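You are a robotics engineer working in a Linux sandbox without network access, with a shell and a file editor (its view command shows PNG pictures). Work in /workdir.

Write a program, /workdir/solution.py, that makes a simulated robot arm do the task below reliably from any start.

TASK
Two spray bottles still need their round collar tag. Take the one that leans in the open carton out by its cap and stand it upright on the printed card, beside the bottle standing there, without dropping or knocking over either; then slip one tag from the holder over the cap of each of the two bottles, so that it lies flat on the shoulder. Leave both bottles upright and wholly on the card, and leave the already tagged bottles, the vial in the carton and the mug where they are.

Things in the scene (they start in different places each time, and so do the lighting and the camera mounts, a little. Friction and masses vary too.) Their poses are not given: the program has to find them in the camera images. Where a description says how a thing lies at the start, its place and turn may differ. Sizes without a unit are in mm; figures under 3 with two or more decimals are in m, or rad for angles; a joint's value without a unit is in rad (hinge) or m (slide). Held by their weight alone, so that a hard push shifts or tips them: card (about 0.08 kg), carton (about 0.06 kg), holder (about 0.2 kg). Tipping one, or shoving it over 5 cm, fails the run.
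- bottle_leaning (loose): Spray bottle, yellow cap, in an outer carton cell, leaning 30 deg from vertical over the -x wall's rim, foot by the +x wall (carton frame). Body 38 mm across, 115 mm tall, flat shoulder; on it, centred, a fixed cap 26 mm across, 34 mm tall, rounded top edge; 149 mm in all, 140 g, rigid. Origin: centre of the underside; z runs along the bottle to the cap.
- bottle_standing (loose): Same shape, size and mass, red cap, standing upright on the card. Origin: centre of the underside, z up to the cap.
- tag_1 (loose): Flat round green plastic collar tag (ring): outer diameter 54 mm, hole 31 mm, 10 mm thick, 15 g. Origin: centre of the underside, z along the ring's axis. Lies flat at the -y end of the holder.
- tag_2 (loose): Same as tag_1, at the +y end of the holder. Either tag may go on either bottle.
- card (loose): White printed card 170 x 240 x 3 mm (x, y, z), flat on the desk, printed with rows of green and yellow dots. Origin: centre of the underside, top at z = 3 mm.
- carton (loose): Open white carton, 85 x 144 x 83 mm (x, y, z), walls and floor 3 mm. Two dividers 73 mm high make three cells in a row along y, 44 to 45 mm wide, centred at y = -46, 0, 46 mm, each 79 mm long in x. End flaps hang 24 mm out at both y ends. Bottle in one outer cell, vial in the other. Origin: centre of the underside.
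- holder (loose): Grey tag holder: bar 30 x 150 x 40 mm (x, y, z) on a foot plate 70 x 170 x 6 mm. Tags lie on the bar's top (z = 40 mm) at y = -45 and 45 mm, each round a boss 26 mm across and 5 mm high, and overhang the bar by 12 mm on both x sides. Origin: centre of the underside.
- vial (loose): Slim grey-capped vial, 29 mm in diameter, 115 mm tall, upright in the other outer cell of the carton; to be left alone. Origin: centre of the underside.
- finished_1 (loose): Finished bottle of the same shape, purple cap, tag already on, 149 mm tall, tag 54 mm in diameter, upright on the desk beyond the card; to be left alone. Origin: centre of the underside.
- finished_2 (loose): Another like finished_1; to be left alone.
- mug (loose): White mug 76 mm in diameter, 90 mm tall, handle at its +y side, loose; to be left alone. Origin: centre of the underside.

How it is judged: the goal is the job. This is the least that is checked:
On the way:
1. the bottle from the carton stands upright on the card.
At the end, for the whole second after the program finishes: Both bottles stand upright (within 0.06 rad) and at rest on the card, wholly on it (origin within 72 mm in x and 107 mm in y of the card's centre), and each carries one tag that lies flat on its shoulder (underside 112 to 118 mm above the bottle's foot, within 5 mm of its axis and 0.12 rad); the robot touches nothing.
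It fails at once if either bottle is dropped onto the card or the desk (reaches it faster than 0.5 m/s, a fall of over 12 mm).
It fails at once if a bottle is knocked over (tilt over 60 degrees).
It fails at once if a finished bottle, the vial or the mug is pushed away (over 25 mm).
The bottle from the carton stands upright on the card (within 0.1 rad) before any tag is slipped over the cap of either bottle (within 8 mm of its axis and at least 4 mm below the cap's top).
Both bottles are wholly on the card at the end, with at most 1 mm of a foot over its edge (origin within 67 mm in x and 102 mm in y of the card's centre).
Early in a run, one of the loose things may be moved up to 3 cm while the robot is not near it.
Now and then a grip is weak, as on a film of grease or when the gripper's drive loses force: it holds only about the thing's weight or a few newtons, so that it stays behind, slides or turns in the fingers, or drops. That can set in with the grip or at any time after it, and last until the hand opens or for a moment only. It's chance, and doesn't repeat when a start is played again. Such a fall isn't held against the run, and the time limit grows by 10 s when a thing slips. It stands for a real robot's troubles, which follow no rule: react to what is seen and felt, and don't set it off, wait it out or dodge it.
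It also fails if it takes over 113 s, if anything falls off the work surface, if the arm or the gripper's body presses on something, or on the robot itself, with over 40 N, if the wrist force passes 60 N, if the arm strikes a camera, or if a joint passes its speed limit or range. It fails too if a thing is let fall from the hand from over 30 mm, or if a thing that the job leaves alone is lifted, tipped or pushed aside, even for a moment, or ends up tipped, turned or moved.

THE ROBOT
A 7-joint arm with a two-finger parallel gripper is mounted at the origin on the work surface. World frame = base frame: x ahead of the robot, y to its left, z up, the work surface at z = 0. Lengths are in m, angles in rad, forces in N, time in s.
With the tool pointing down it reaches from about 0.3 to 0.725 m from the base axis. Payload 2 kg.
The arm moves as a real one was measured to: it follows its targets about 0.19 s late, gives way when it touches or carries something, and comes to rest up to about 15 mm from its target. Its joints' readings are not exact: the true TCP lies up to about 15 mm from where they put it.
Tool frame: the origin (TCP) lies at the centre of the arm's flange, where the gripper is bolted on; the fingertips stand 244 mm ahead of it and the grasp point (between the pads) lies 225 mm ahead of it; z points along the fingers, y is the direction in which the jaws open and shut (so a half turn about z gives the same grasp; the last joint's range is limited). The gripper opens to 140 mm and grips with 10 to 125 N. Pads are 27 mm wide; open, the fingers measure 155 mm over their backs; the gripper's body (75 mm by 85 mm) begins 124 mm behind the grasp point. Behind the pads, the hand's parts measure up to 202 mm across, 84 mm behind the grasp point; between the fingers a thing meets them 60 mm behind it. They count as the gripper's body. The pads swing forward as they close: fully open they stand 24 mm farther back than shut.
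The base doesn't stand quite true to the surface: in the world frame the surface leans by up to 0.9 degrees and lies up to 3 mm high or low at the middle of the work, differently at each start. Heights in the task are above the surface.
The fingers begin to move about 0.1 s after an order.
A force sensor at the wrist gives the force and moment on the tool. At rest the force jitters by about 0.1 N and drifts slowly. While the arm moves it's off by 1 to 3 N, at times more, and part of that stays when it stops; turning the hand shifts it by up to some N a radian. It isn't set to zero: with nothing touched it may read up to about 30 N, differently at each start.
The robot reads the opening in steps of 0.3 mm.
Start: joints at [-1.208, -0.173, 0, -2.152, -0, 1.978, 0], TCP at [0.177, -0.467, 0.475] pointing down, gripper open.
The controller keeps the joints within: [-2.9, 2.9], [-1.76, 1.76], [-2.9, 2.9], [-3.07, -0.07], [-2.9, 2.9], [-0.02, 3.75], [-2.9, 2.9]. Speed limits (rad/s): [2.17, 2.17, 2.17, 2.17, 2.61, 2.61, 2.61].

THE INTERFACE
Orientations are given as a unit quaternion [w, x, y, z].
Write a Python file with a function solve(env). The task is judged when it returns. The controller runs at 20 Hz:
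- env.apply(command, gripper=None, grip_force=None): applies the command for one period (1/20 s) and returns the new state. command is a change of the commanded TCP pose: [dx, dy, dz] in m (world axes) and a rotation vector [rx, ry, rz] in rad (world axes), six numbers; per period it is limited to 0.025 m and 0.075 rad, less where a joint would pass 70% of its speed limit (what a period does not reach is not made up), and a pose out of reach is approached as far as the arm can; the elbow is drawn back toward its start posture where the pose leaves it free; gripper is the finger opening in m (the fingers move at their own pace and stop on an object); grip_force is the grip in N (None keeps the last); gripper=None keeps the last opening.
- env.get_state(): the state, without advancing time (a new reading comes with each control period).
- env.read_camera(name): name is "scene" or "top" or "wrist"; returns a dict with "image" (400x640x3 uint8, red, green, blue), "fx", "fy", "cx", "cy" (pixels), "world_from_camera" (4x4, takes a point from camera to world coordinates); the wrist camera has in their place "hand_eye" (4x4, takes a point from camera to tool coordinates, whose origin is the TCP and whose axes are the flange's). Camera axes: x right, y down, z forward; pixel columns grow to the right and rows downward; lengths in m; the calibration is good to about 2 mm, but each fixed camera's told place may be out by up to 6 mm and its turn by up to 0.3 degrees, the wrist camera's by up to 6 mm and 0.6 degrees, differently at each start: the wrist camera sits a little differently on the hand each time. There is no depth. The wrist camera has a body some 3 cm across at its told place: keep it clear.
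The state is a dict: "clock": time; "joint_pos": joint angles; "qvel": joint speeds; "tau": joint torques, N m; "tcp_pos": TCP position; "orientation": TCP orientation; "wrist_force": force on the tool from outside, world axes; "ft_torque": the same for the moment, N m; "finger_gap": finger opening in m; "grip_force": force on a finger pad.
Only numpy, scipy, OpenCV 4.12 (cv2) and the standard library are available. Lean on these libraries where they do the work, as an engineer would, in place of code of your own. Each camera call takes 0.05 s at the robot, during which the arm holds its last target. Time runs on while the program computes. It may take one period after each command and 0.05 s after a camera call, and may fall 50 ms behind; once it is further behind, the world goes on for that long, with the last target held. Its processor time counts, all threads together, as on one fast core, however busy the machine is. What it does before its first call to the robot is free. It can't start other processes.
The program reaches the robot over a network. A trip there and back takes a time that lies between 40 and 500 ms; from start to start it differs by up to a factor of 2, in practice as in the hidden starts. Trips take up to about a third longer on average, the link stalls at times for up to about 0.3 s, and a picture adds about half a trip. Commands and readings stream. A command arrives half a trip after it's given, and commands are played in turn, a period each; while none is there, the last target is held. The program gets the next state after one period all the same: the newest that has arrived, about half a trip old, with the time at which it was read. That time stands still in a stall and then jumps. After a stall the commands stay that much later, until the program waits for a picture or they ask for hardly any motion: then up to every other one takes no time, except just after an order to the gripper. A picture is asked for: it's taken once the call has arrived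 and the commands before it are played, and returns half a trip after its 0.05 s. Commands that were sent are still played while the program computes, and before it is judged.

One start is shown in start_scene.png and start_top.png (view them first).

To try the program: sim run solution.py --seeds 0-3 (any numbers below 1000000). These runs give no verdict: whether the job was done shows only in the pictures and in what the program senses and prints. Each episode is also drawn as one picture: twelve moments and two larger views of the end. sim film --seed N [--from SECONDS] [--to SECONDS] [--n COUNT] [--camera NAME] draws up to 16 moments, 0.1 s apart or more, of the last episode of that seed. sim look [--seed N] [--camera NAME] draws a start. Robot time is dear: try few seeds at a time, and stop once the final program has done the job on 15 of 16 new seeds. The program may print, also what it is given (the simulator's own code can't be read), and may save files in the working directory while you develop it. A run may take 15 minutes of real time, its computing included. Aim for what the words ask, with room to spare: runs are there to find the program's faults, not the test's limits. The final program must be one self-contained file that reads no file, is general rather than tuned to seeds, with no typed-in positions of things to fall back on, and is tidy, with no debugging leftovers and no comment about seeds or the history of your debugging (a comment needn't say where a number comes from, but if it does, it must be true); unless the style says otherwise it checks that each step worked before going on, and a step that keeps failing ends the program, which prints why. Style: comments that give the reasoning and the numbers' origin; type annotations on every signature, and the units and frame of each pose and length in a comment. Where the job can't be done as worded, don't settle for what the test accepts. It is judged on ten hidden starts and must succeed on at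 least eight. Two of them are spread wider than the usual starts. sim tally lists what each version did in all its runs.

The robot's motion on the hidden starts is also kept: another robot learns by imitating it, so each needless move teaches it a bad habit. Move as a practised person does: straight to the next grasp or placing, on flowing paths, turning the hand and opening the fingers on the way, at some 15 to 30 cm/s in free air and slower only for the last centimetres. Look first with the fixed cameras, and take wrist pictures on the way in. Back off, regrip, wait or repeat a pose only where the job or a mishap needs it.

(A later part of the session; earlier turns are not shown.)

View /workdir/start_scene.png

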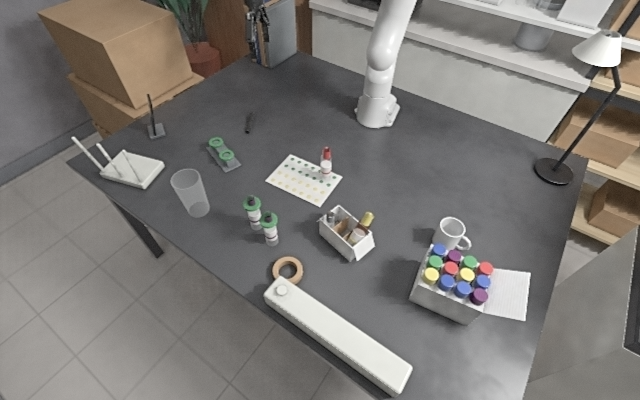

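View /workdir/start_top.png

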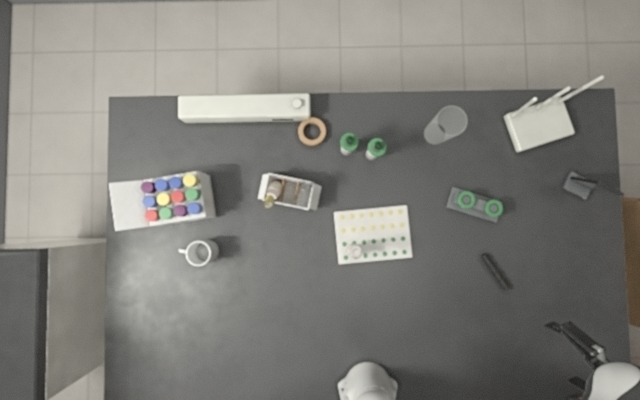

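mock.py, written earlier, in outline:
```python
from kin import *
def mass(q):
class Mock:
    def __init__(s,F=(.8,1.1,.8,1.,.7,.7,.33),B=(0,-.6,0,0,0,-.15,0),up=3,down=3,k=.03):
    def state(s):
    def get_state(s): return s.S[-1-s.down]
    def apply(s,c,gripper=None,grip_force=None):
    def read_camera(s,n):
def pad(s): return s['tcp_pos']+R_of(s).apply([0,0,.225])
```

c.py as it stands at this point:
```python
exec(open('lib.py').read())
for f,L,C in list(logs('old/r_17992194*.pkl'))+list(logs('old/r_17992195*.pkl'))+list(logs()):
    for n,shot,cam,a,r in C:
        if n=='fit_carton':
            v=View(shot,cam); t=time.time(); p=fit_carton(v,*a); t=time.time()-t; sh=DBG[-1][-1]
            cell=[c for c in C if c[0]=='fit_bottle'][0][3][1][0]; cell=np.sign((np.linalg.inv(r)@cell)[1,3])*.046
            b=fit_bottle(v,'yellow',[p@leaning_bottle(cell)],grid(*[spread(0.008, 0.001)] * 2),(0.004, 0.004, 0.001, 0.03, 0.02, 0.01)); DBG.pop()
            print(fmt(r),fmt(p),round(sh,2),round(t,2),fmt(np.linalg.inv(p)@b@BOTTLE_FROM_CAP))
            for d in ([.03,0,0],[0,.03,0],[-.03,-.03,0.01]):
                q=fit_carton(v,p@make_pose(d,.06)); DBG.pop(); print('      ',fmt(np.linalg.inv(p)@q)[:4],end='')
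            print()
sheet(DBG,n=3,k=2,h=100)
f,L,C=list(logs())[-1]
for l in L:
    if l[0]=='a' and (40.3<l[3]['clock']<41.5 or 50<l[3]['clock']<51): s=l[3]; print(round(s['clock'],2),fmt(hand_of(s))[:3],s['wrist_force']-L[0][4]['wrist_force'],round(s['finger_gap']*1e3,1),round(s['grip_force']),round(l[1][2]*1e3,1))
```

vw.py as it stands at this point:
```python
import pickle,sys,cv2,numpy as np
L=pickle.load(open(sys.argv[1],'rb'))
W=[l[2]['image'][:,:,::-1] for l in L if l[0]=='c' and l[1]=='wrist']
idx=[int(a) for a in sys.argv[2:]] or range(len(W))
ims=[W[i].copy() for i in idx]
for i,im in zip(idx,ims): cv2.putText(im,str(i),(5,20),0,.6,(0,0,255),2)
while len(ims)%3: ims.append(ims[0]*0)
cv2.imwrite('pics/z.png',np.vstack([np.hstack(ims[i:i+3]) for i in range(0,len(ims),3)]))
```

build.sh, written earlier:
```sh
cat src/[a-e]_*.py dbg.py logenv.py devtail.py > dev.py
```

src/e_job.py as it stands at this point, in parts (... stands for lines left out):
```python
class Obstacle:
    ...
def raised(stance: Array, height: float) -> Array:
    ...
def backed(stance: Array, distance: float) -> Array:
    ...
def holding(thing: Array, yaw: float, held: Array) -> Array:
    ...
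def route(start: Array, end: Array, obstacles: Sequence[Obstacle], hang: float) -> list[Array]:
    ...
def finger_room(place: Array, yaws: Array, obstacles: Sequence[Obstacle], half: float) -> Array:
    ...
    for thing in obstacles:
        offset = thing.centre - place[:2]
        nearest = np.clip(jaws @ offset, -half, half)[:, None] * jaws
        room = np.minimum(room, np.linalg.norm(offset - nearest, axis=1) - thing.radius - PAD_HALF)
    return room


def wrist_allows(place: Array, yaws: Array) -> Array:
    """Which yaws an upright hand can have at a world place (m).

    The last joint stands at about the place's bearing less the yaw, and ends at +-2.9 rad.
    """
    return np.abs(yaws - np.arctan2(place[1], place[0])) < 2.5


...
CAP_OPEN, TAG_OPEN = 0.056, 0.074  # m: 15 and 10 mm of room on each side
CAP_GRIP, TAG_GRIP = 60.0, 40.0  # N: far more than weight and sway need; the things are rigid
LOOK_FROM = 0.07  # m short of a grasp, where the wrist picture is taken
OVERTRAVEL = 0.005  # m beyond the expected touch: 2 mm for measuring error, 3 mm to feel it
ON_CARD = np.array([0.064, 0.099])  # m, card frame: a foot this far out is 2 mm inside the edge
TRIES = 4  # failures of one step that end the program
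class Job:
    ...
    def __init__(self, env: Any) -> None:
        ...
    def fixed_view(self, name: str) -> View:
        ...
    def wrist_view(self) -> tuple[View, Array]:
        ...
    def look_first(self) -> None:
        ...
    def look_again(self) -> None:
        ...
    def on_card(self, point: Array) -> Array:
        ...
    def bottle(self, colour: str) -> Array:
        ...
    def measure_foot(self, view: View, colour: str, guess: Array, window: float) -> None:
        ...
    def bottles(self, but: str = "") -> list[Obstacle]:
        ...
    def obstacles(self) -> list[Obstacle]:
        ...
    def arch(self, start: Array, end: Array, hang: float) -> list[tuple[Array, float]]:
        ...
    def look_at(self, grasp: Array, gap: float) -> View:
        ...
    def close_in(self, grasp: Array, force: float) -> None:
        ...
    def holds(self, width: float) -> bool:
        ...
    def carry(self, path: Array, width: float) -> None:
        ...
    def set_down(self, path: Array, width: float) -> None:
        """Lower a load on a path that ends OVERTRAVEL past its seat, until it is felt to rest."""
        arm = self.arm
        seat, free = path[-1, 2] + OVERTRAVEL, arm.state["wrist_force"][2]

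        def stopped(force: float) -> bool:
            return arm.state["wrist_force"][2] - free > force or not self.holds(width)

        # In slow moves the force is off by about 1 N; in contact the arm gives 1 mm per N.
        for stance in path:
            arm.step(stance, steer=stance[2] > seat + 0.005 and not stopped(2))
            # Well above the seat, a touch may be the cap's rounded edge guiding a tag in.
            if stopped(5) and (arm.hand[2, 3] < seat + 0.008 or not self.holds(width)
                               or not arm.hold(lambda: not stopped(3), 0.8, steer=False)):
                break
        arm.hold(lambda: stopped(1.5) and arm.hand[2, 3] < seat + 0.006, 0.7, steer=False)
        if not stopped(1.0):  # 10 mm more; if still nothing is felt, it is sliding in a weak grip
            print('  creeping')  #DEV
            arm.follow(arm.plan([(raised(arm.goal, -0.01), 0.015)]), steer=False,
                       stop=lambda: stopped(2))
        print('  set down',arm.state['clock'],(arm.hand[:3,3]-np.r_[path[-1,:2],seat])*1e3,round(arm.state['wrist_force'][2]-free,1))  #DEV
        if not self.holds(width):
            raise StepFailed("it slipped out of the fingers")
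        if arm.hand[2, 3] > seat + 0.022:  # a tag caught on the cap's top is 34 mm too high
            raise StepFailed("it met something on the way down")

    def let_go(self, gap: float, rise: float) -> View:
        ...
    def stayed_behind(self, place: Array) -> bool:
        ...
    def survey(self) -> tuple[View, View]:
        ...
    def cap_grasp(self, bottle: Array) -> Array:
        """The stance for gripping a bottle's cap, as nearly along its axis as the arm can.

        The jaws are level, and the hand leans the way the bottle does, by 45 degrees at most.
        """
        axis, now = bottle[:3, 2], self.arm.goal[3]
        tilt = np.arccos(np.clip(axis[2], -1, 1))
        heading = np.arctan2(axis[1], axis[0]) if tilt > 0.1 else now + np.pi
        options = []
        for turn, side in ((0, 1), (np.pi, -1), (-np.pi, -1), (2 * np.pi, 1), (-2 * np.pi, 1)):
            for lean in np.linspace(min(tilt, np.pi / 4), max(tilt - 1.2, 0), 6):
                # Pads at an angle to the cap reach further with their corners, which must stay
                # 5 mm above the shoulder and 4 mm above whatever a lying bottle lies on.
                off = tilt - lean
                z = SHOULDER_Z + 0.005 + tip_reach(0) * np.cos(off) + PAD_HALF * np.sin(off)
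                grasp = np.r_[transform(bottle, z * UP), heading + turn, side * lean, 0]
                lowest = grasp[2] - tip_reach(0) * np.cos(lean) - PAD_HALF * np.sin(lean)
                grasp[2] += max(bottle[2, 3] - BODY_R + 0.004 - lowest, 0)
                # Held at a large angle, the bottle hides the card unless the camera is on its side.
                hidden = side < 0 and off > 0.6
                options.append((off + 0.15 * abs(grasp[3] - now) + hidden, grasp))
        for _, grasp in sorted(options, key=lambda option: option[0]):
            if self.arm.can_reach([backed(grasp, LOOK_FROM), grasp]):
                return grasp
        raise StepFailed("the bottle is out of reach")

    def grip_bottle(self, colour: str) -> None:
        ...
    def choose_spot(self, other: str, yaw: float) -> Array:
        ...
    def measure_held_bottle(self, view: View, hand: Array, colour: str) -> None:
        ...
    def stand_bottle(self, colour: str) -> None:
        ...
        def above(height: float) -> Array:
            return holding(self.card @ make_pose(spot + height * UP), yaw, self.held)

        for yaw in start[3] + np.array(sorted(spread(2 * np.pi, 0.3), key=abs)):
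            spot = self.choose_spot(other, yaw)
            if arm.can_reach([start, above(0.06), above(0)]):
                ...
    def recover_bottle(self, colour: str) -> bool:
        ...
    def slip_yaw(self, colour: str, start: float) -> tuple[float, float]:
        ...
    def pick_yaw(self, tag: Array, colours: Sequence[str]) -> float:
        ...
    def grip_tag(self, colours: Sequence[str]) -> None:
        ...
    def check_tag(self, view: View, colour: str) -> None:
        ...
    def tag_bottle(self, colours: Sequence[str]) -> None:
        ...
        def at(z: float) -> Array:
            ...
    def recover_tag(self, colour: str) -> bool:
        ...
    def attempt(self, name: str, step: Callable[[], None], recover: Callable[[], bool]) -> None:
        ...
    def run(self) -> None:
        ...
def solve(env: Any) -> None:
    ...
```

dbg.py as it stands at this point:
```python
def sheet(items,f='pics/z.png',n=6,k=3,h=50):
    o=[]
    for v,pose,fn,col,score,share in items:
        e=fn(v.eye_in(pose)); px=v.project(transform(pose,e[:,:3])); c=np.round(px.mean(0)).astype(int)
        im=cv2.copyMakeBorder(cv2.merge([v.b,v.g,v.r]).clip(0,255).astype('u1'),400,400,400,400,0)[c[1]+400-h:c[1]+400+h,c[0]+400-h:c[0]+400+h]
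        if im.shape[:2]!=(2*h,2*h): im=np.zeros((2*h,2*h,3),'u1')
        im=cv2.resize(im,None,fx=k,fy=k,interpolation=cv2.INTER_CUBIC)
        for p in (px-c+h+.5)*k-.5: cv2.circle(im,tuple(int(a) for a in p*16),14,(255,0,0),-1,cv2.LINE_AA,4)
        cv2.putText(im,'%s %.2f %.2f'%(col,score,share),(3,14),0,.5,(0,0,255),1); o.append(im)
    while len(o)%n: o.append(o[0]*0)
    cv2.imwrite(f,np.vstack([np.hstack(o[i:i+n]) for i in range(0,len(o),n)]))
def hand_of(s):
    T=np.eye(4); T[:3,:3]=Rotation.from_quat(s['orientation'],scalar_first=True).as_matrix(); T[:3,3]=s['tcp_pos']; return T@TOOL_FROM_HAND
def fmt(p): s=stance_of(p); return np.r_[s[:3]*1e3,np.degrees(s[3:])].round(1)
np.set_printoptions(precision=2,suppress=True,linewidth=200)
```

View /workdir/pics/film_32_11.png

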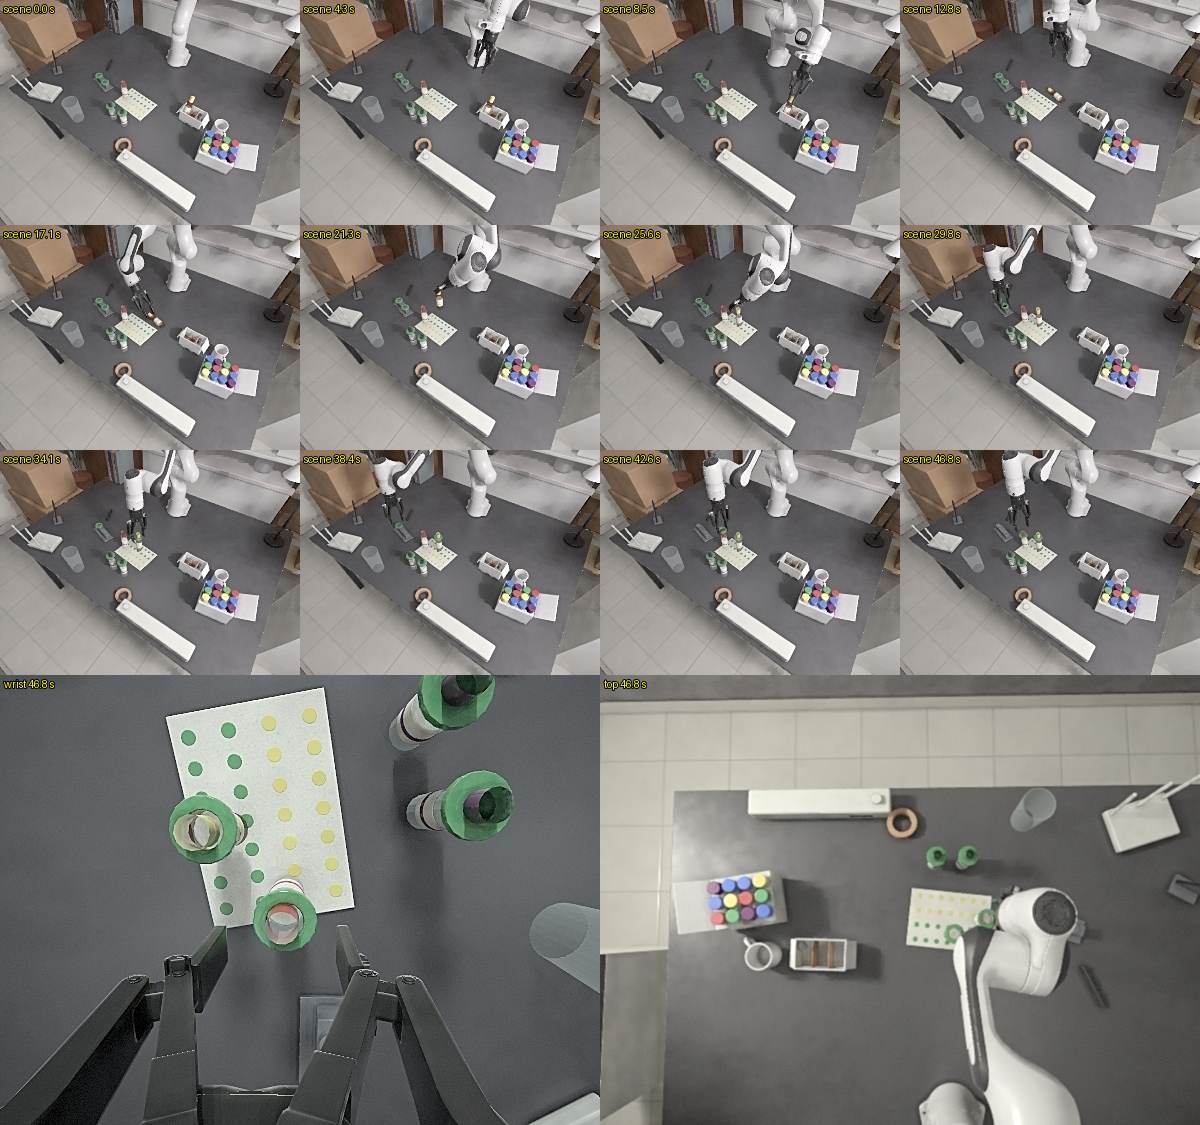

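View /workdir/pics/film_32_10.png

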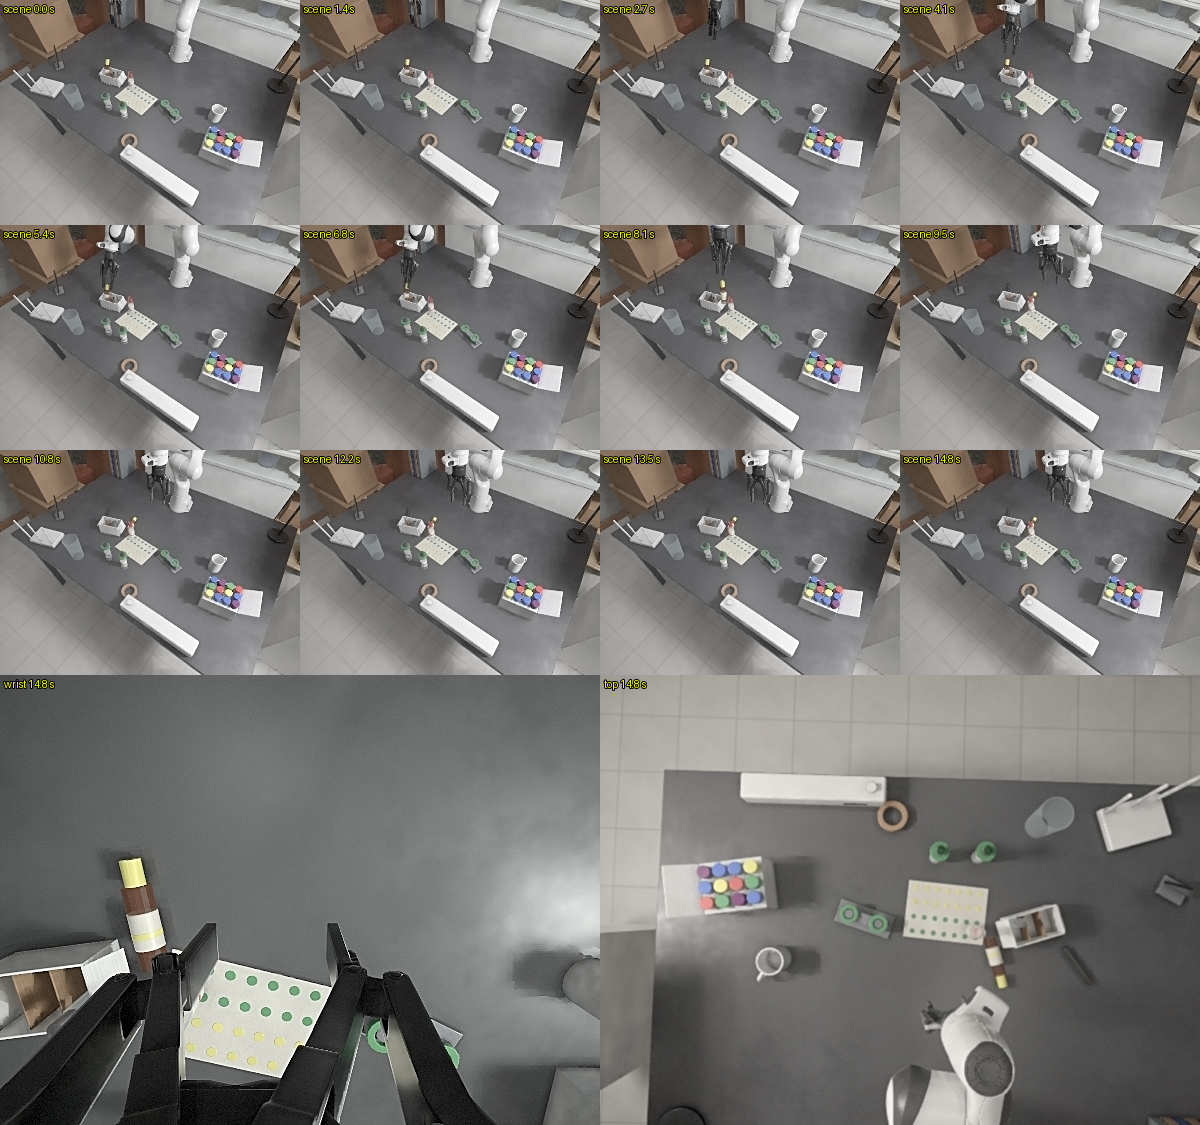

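```bash
cd /workdir; python3 - <<'E'
def sub(s,a,b):
    assert s.count(a)==1,(s.count(a),a); return s.replace(a,b)
s=open('src/e_job.py').read()
s=sub(s,"max(tilt - 1.2, 0), 6)","max(tilt - 1.45, 0), 8)")
s=sub(s,'''def wrist_allows(''','''def hand_is_clear(stance: Array, obstacles: Sequence[Obstacle]) -> bool:
    """Whether the hand and wrist, behind the pads, stay off the obstacles even when slanted."""
    # Up to 0.35 m behind the grasp point they reach some 0.075 m sideways and 0.06 m down.
    spine = transform(pose_of(stance), np.outer(np.linspace(0.1, 0.35, 6), UP))
    return not any(np.any((np.linalg.norm(spine[:, :2] - thing.centre, axis=1) < thing.radius + 0.075)
                          & (spine[:, 2] - 0.06 < thing.top)) for thing in obstacles)


def wrist_allows(''')
s=sub(s,'''            if self.arm.can_reach([backed(grasp, LOOK_FROM), grasp]):''','''            if (hand_is_clear(grasp, self.obstacles())
                    and self.arm.can_reach([backed(grasp, LOOK_FROM), grasp])):''')
s=sub(s,'''            if arm.can_reach([start, above(0.06), above(0)]):''','''            if (hand_is_clear(above(0), self.obstacles())
                    and arm.can_reach([start, above(0.06), above(0)])):''')
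s=sub(s,"# 10 mm more;","# 18 mm more;").replace("raised(arm.goal, -0.01), 0.015","raised(arm.goal, -0.018), 0.02")
open('src/e_job.py','w').write(s)
E
cat > c.py <<'E'
exec(open('lib.py').read())
from mock import Mock
import builtins
for cardx in (.45,.62):
 for pos in ((.345,-.19),(.33,.16),(.42,.25),(.6,-.25)):
  out=[]
  for yaw in range(-180,180,45):
    j=Job(Mock()); j.card=make_pose((cardx,0,0)); j.feet={'red':np.array([0,-.03,.003])}; j.finished=[np.array([.78,0,.115])]; j.loose=[]; j.carton=make_pose((.5,.42,0)); j.cell=.046
    a=j.arm
    def go(ss):
        for e in ss:
            for st in np.linspace(a.goal,e,30): a.joints,_=a.solve_joints(a.joints,pose_of(st))
            a.goal=e
    b=np.arctan2(pos[1],pos[0]); go([np.r_[.33*np.cos(b),.33*np.sin(b),.26,0,0,0]])
    B=make_pose((*pos,.019),np.radians(yaw),np.pi/2)@CAP_FROM_BOTTLE
    try: g=j.cap_grasp(B)
    except StepFailed: out.append('%d:nograsp'%yaw); continue
    go([backed(g,.07),g]); cap=np.linalg.inv(pose_of(g))@B@BOTTLE_FROM_CAP; p=np.arctan2(cap[0,2],cap[2,2]); held=make_pose(cap[:3,3]*[1,0,1],pitch=p)@CAP_FROM_BOTTLE
    start=raised(g,.28)
    for y in start[3]+np.array(sorted(spread(2*np.pi,.3),key=abs)):
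        spot=j.choose_spot('red',y); ab=lambda h:holding(j.card@make_pose(spot+h*UP),y,held)
        if hand_is_clear(ab(0),j.obstacles()) and a.can_reach([start,ab(.06),ab(0)]): out.append('%d:p%d,y%d>%d'%(yaw,np.degrees(p),np.degrees(g[3]),np.degrees(y))); break
    else: out.append('%d:p%d,noplace'%(yaw,np.degrees(p)))
  print(cardx,pos,*out)
E
python3 c.py
```

```text
0.45 (0.345, -0.19) -180:p77,y-180>-76 -135:p44,y-135>-135 -90:p44,y-89>-89 -45:p44,y-45>-45 0:p44,y0>-34 45:p66,y45>130 90:p44,y89>89 135:p83,noplace
0.45 (0.33, 0.16) -180:p83,y180>128 -135:p83,y-135>-66 -90:p44,y-89>-89 -45:p55,y-45>-45 0:p44,y0>-34 45:p50,y45>-40 90:p44,y89>89 135:p44,y135>117
0.45 (0.42, 0.25) -180:p44,y180>128 -135:p55,y-135>-100 -90:p50,y-89>-89 -45:p44,y-45>-45 0:p72,y0>-34 45:p83,y45>130 90:p83,y89>124 135:p44,y135>135
0.45 (0.6, -0.25) -180:p44,y-180>-111 -135:p44,y-135>-100 -90:p50,noplace -45:p72,noplace 0:p72,noplace 45:p50,noplace 90:p44,y89>89 135:p50,y135>135
0.62 (0.345, -0.19) -180:p77,y-180>-94 -135:p44,y-135>-117 -90:p44,y-89>-89 -45:p44,y-45>-45 0:p44,y0>0 45:p44,y45>45 90:p44,y89>89 135:p83,noplace
0.62 (0.33, 0.16) -180:p83,noplace -135:p83,y-135>-100 -90:p44,y-89>-89 -45:p44,y-45>-45 0:p44,y0>0 45:p50,y45>45 90:p44,y89>89 135:p44,y135>100
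0.62 (0.42, 0.25) -180:p44,y180>111 -135:p55,y-135>-117 -90:p44,y-89>-89 -45:p44,y-45>-45 0:p72,y0>-34 45:p83,y45>-40 90:p83,y89>55 135:p44,y135>100
0.62 (0.6, -0.25) -180:p44,y-180>-128 -135:p44,y-135>-117 -90:p50,noplace -45:p72,noplace 0:p72,noplace 45:p50,noplace 90:p61,y89>38 135:p44,y135>100
```

```bash
cd /workdir; sed -i 's/^np.set_printoptions/import warnings; warnings.simplefilter("ignore")\nnp.set_printoptions/' dbg.py; sh build.sh; mv data/r_* old/; sed 's/^FAULT=None/FAULT=[(1,36,.034,8)]/' dev.py > dev_f.py; sim run dev_f.py --seeds 9-10; sim tally | tail -2
```

```text
seed 9: ran (23.67 s, 0.78 s of it while the program computed)
  peaks (forces smoothed over 0.04 s; joint_speed as a share of its limit): {'wrist_N': 2.74, 'joint_speed': 0.42}
  printed:
      cap [639.8 324.   -0.4   8.1  -0.   -0.1] [-44.2 -46.5 128.2   0.  -30.3  -0.3] [0.08 0.68]
      grasp 8.1167 [ 0.35 -0.37 -3.09]
      >>> fault 10.45
    Standing the bottle: it slipped out of the fingers; trying again.
      found [ 397.8   64.1   19.  -119.2   90.     0. ] ('stray', array([0.57, 0.56, 0.53, 0.52]))
    Standing the bottle: the yellow cap is not where it should be; trying again.
      found [ 300.7  151.5   19.  -123.8   90.     0. ] ('stray', array([0.75, 0.74, 0.74, 0.74]))
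    Standing the bottle: the bottle is out of reach; trying again.
      found [ 300.7  151.5   19.  -123.8   90.     0. ] ('stray', array([0.74, 0.74, 0.74, 0.73]))
    Stopped: Standing the bottle failed 4 times; the bottle is out of reach.
    LOG data/r_1799220801118.pkl
seed 10: ran (37.75 s, 0.93 s of it while the program computed)
  peaks (forces smoothed over 0.04 s; joint_speed as a share of its limit): {'wrist_N': 4.89, 'joint_speed': 0.62}
  printed:
      cap [ 511.1 -268.2   -1.6   12.4    0.8   -0.8] [-43.  -45.7 126.9  -0.  -30.6   0.5] [0.18 0.66]
      grasp 5.2833 [-0.39  1.58 -1.  ]
      >>> fault 7.55
    Standing the bottle: it slipped out of the fingers; trying again.
      found [ 350.  -196.7   19.  -165.    90.     0. ] ('stray', array([0.73, 0.73, 0.72, 0.71]))
      stray [ 350.  -196.7   19.  -165.    90.     0. ] [ 348.8 -203.3   21.4 -159.7   89.4   -0.4] [0.36 0.85]
      grasp 16.0167 [0.66 1.52 0.15]
      held [ -6.1   0.1 -12.7  -0.1  74.6  -0.2] [0.43 0.69]
      set down 22.425 [ 0.27 -4.7   4.77] 5.5
    Standing the bottle: only 4 of the card's dots are in sight; trying again.
      found [505.9 -18.2 132.    0.    0.    0. ] ('stray', array([0.44, 0.37, 0.36, 0.36]))
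      foot yellow [-33.35  -2.57   3.  ] [-38.04  -6.27   3.  ] [549.2 -32.3   2.   -5.5  -0.1  -0.7] [0.38 0.89]
    Tagging the red-capped bottle: no tag is where it should be; trying again.
      tags [array([ 0.72, -0.13,  0.12]), array([0.72, 0.  , 0.12]), array([0.62, 0.51, 0.12]), array([0.57, 0.59, 0.12])]
    Tagging the red-capped bottle: no loose tag is in sight; trying again.
      tags [array([ 0.72, -0.13,  0.12]), array([0.72, 0.  , 0.12]), array([0.62, 0.51, 0.12]), array([0.57, 0.59, 0.12])]
    Tagging the red-capped bottle: no loose tag is in sight; trying again.
      tags [array([ 0.72, -0.13,  0.12]), array([0.72, 0.  , 0.12]), array([0.62, 0.51, 0.12]), array([0.57, 0.59, 0.12])]
    Stopped: Tagging the red-capped bottle failed 4 times; no loose tag is in sight.
    LOG data/r_1799220835753.pkl
seed 9 drawn, picture: /workdir/pics/film_34_9.png
seed 10 drawn, picture: /workdir/pics/film_34_10.png
2 run
version 8, dev_f.py: 2 runs, on seeds 9-10; peak wrist force 5 N, highest fall 120 mm, largest shift of a thing to be left alone 22 mm
The program as it stands hasn't run.
```

View /workdir/pics/film_34_10.png

```bash
cd /workdir; sim tally; python3 vw.py data/r_1799220835753.pkl
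```

View /workdir/pics/z.png

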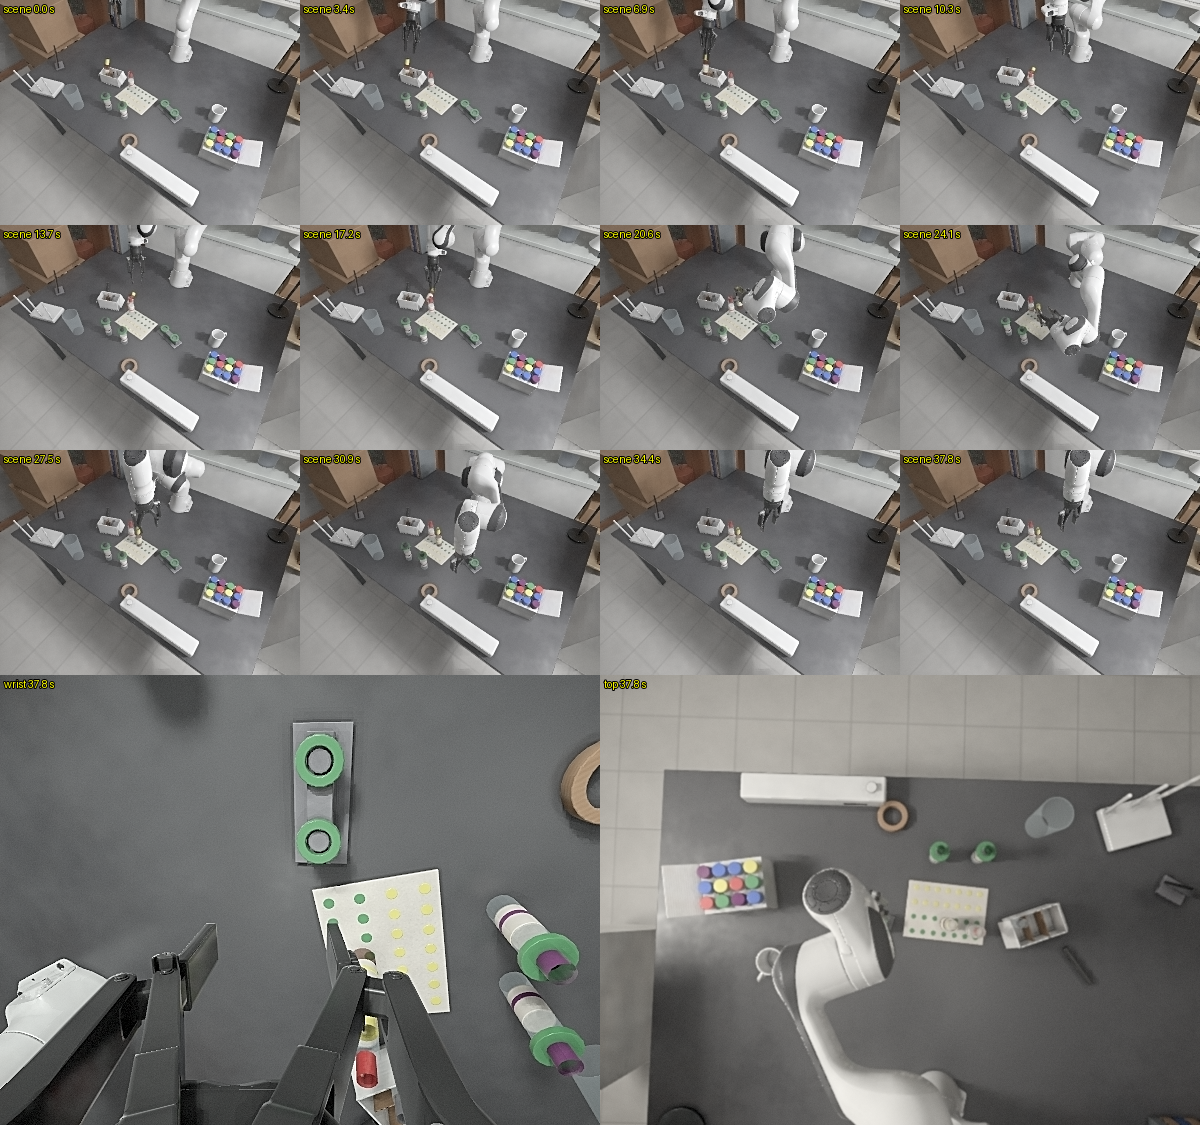

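```text
version 1, grab.py: 16 runs, on seeds 0-15; peak wrist force 0 N, highest fall 0 mm, largest shift of a thing to be left alone 0 mm
version 2, ex.py: 2 runs, on seeds 0-1; peak wrist force 1 N, highest fall 0 mm, largest shift of a thing to be left alone 0 mm
version 3, dev.py: 3 runs, on seeds 0-2; peak wrist force 5 N, highest fall 0 mm, largest shift of a thing to be left alone 5 mm
version 4, dev.py: 6 runs, on seeds 2-7; peak wrist force 6 N, highest fall 0 mm, largest shift of a thing to be left alone 2 mm
version 5, dev.py: 1 runs, on seeds 2; peak wrist force 6 N, highest fall 0 mm, largest shift of a thing to be left alone 0 mm
version 6, dev_f.py: 1 runs, on seeds 8; peak wrist force 23 N, highest fall 96 mm, largest shift of a thing to be left alone 0 mm
version 7, dev_f.py: 3 runs, on seeds 9-11; peak wrist force 6 N, highest fall 133 mm, largest shift of a thing to be left alone 14 mm
version 8, dev_f.py: 2 runs, on seeds 9-10; peak wrist force 5 N, highest fall 120 mm, largest shift of a thing to be left alone 22 mm
The program as it stands hasn't run.
```

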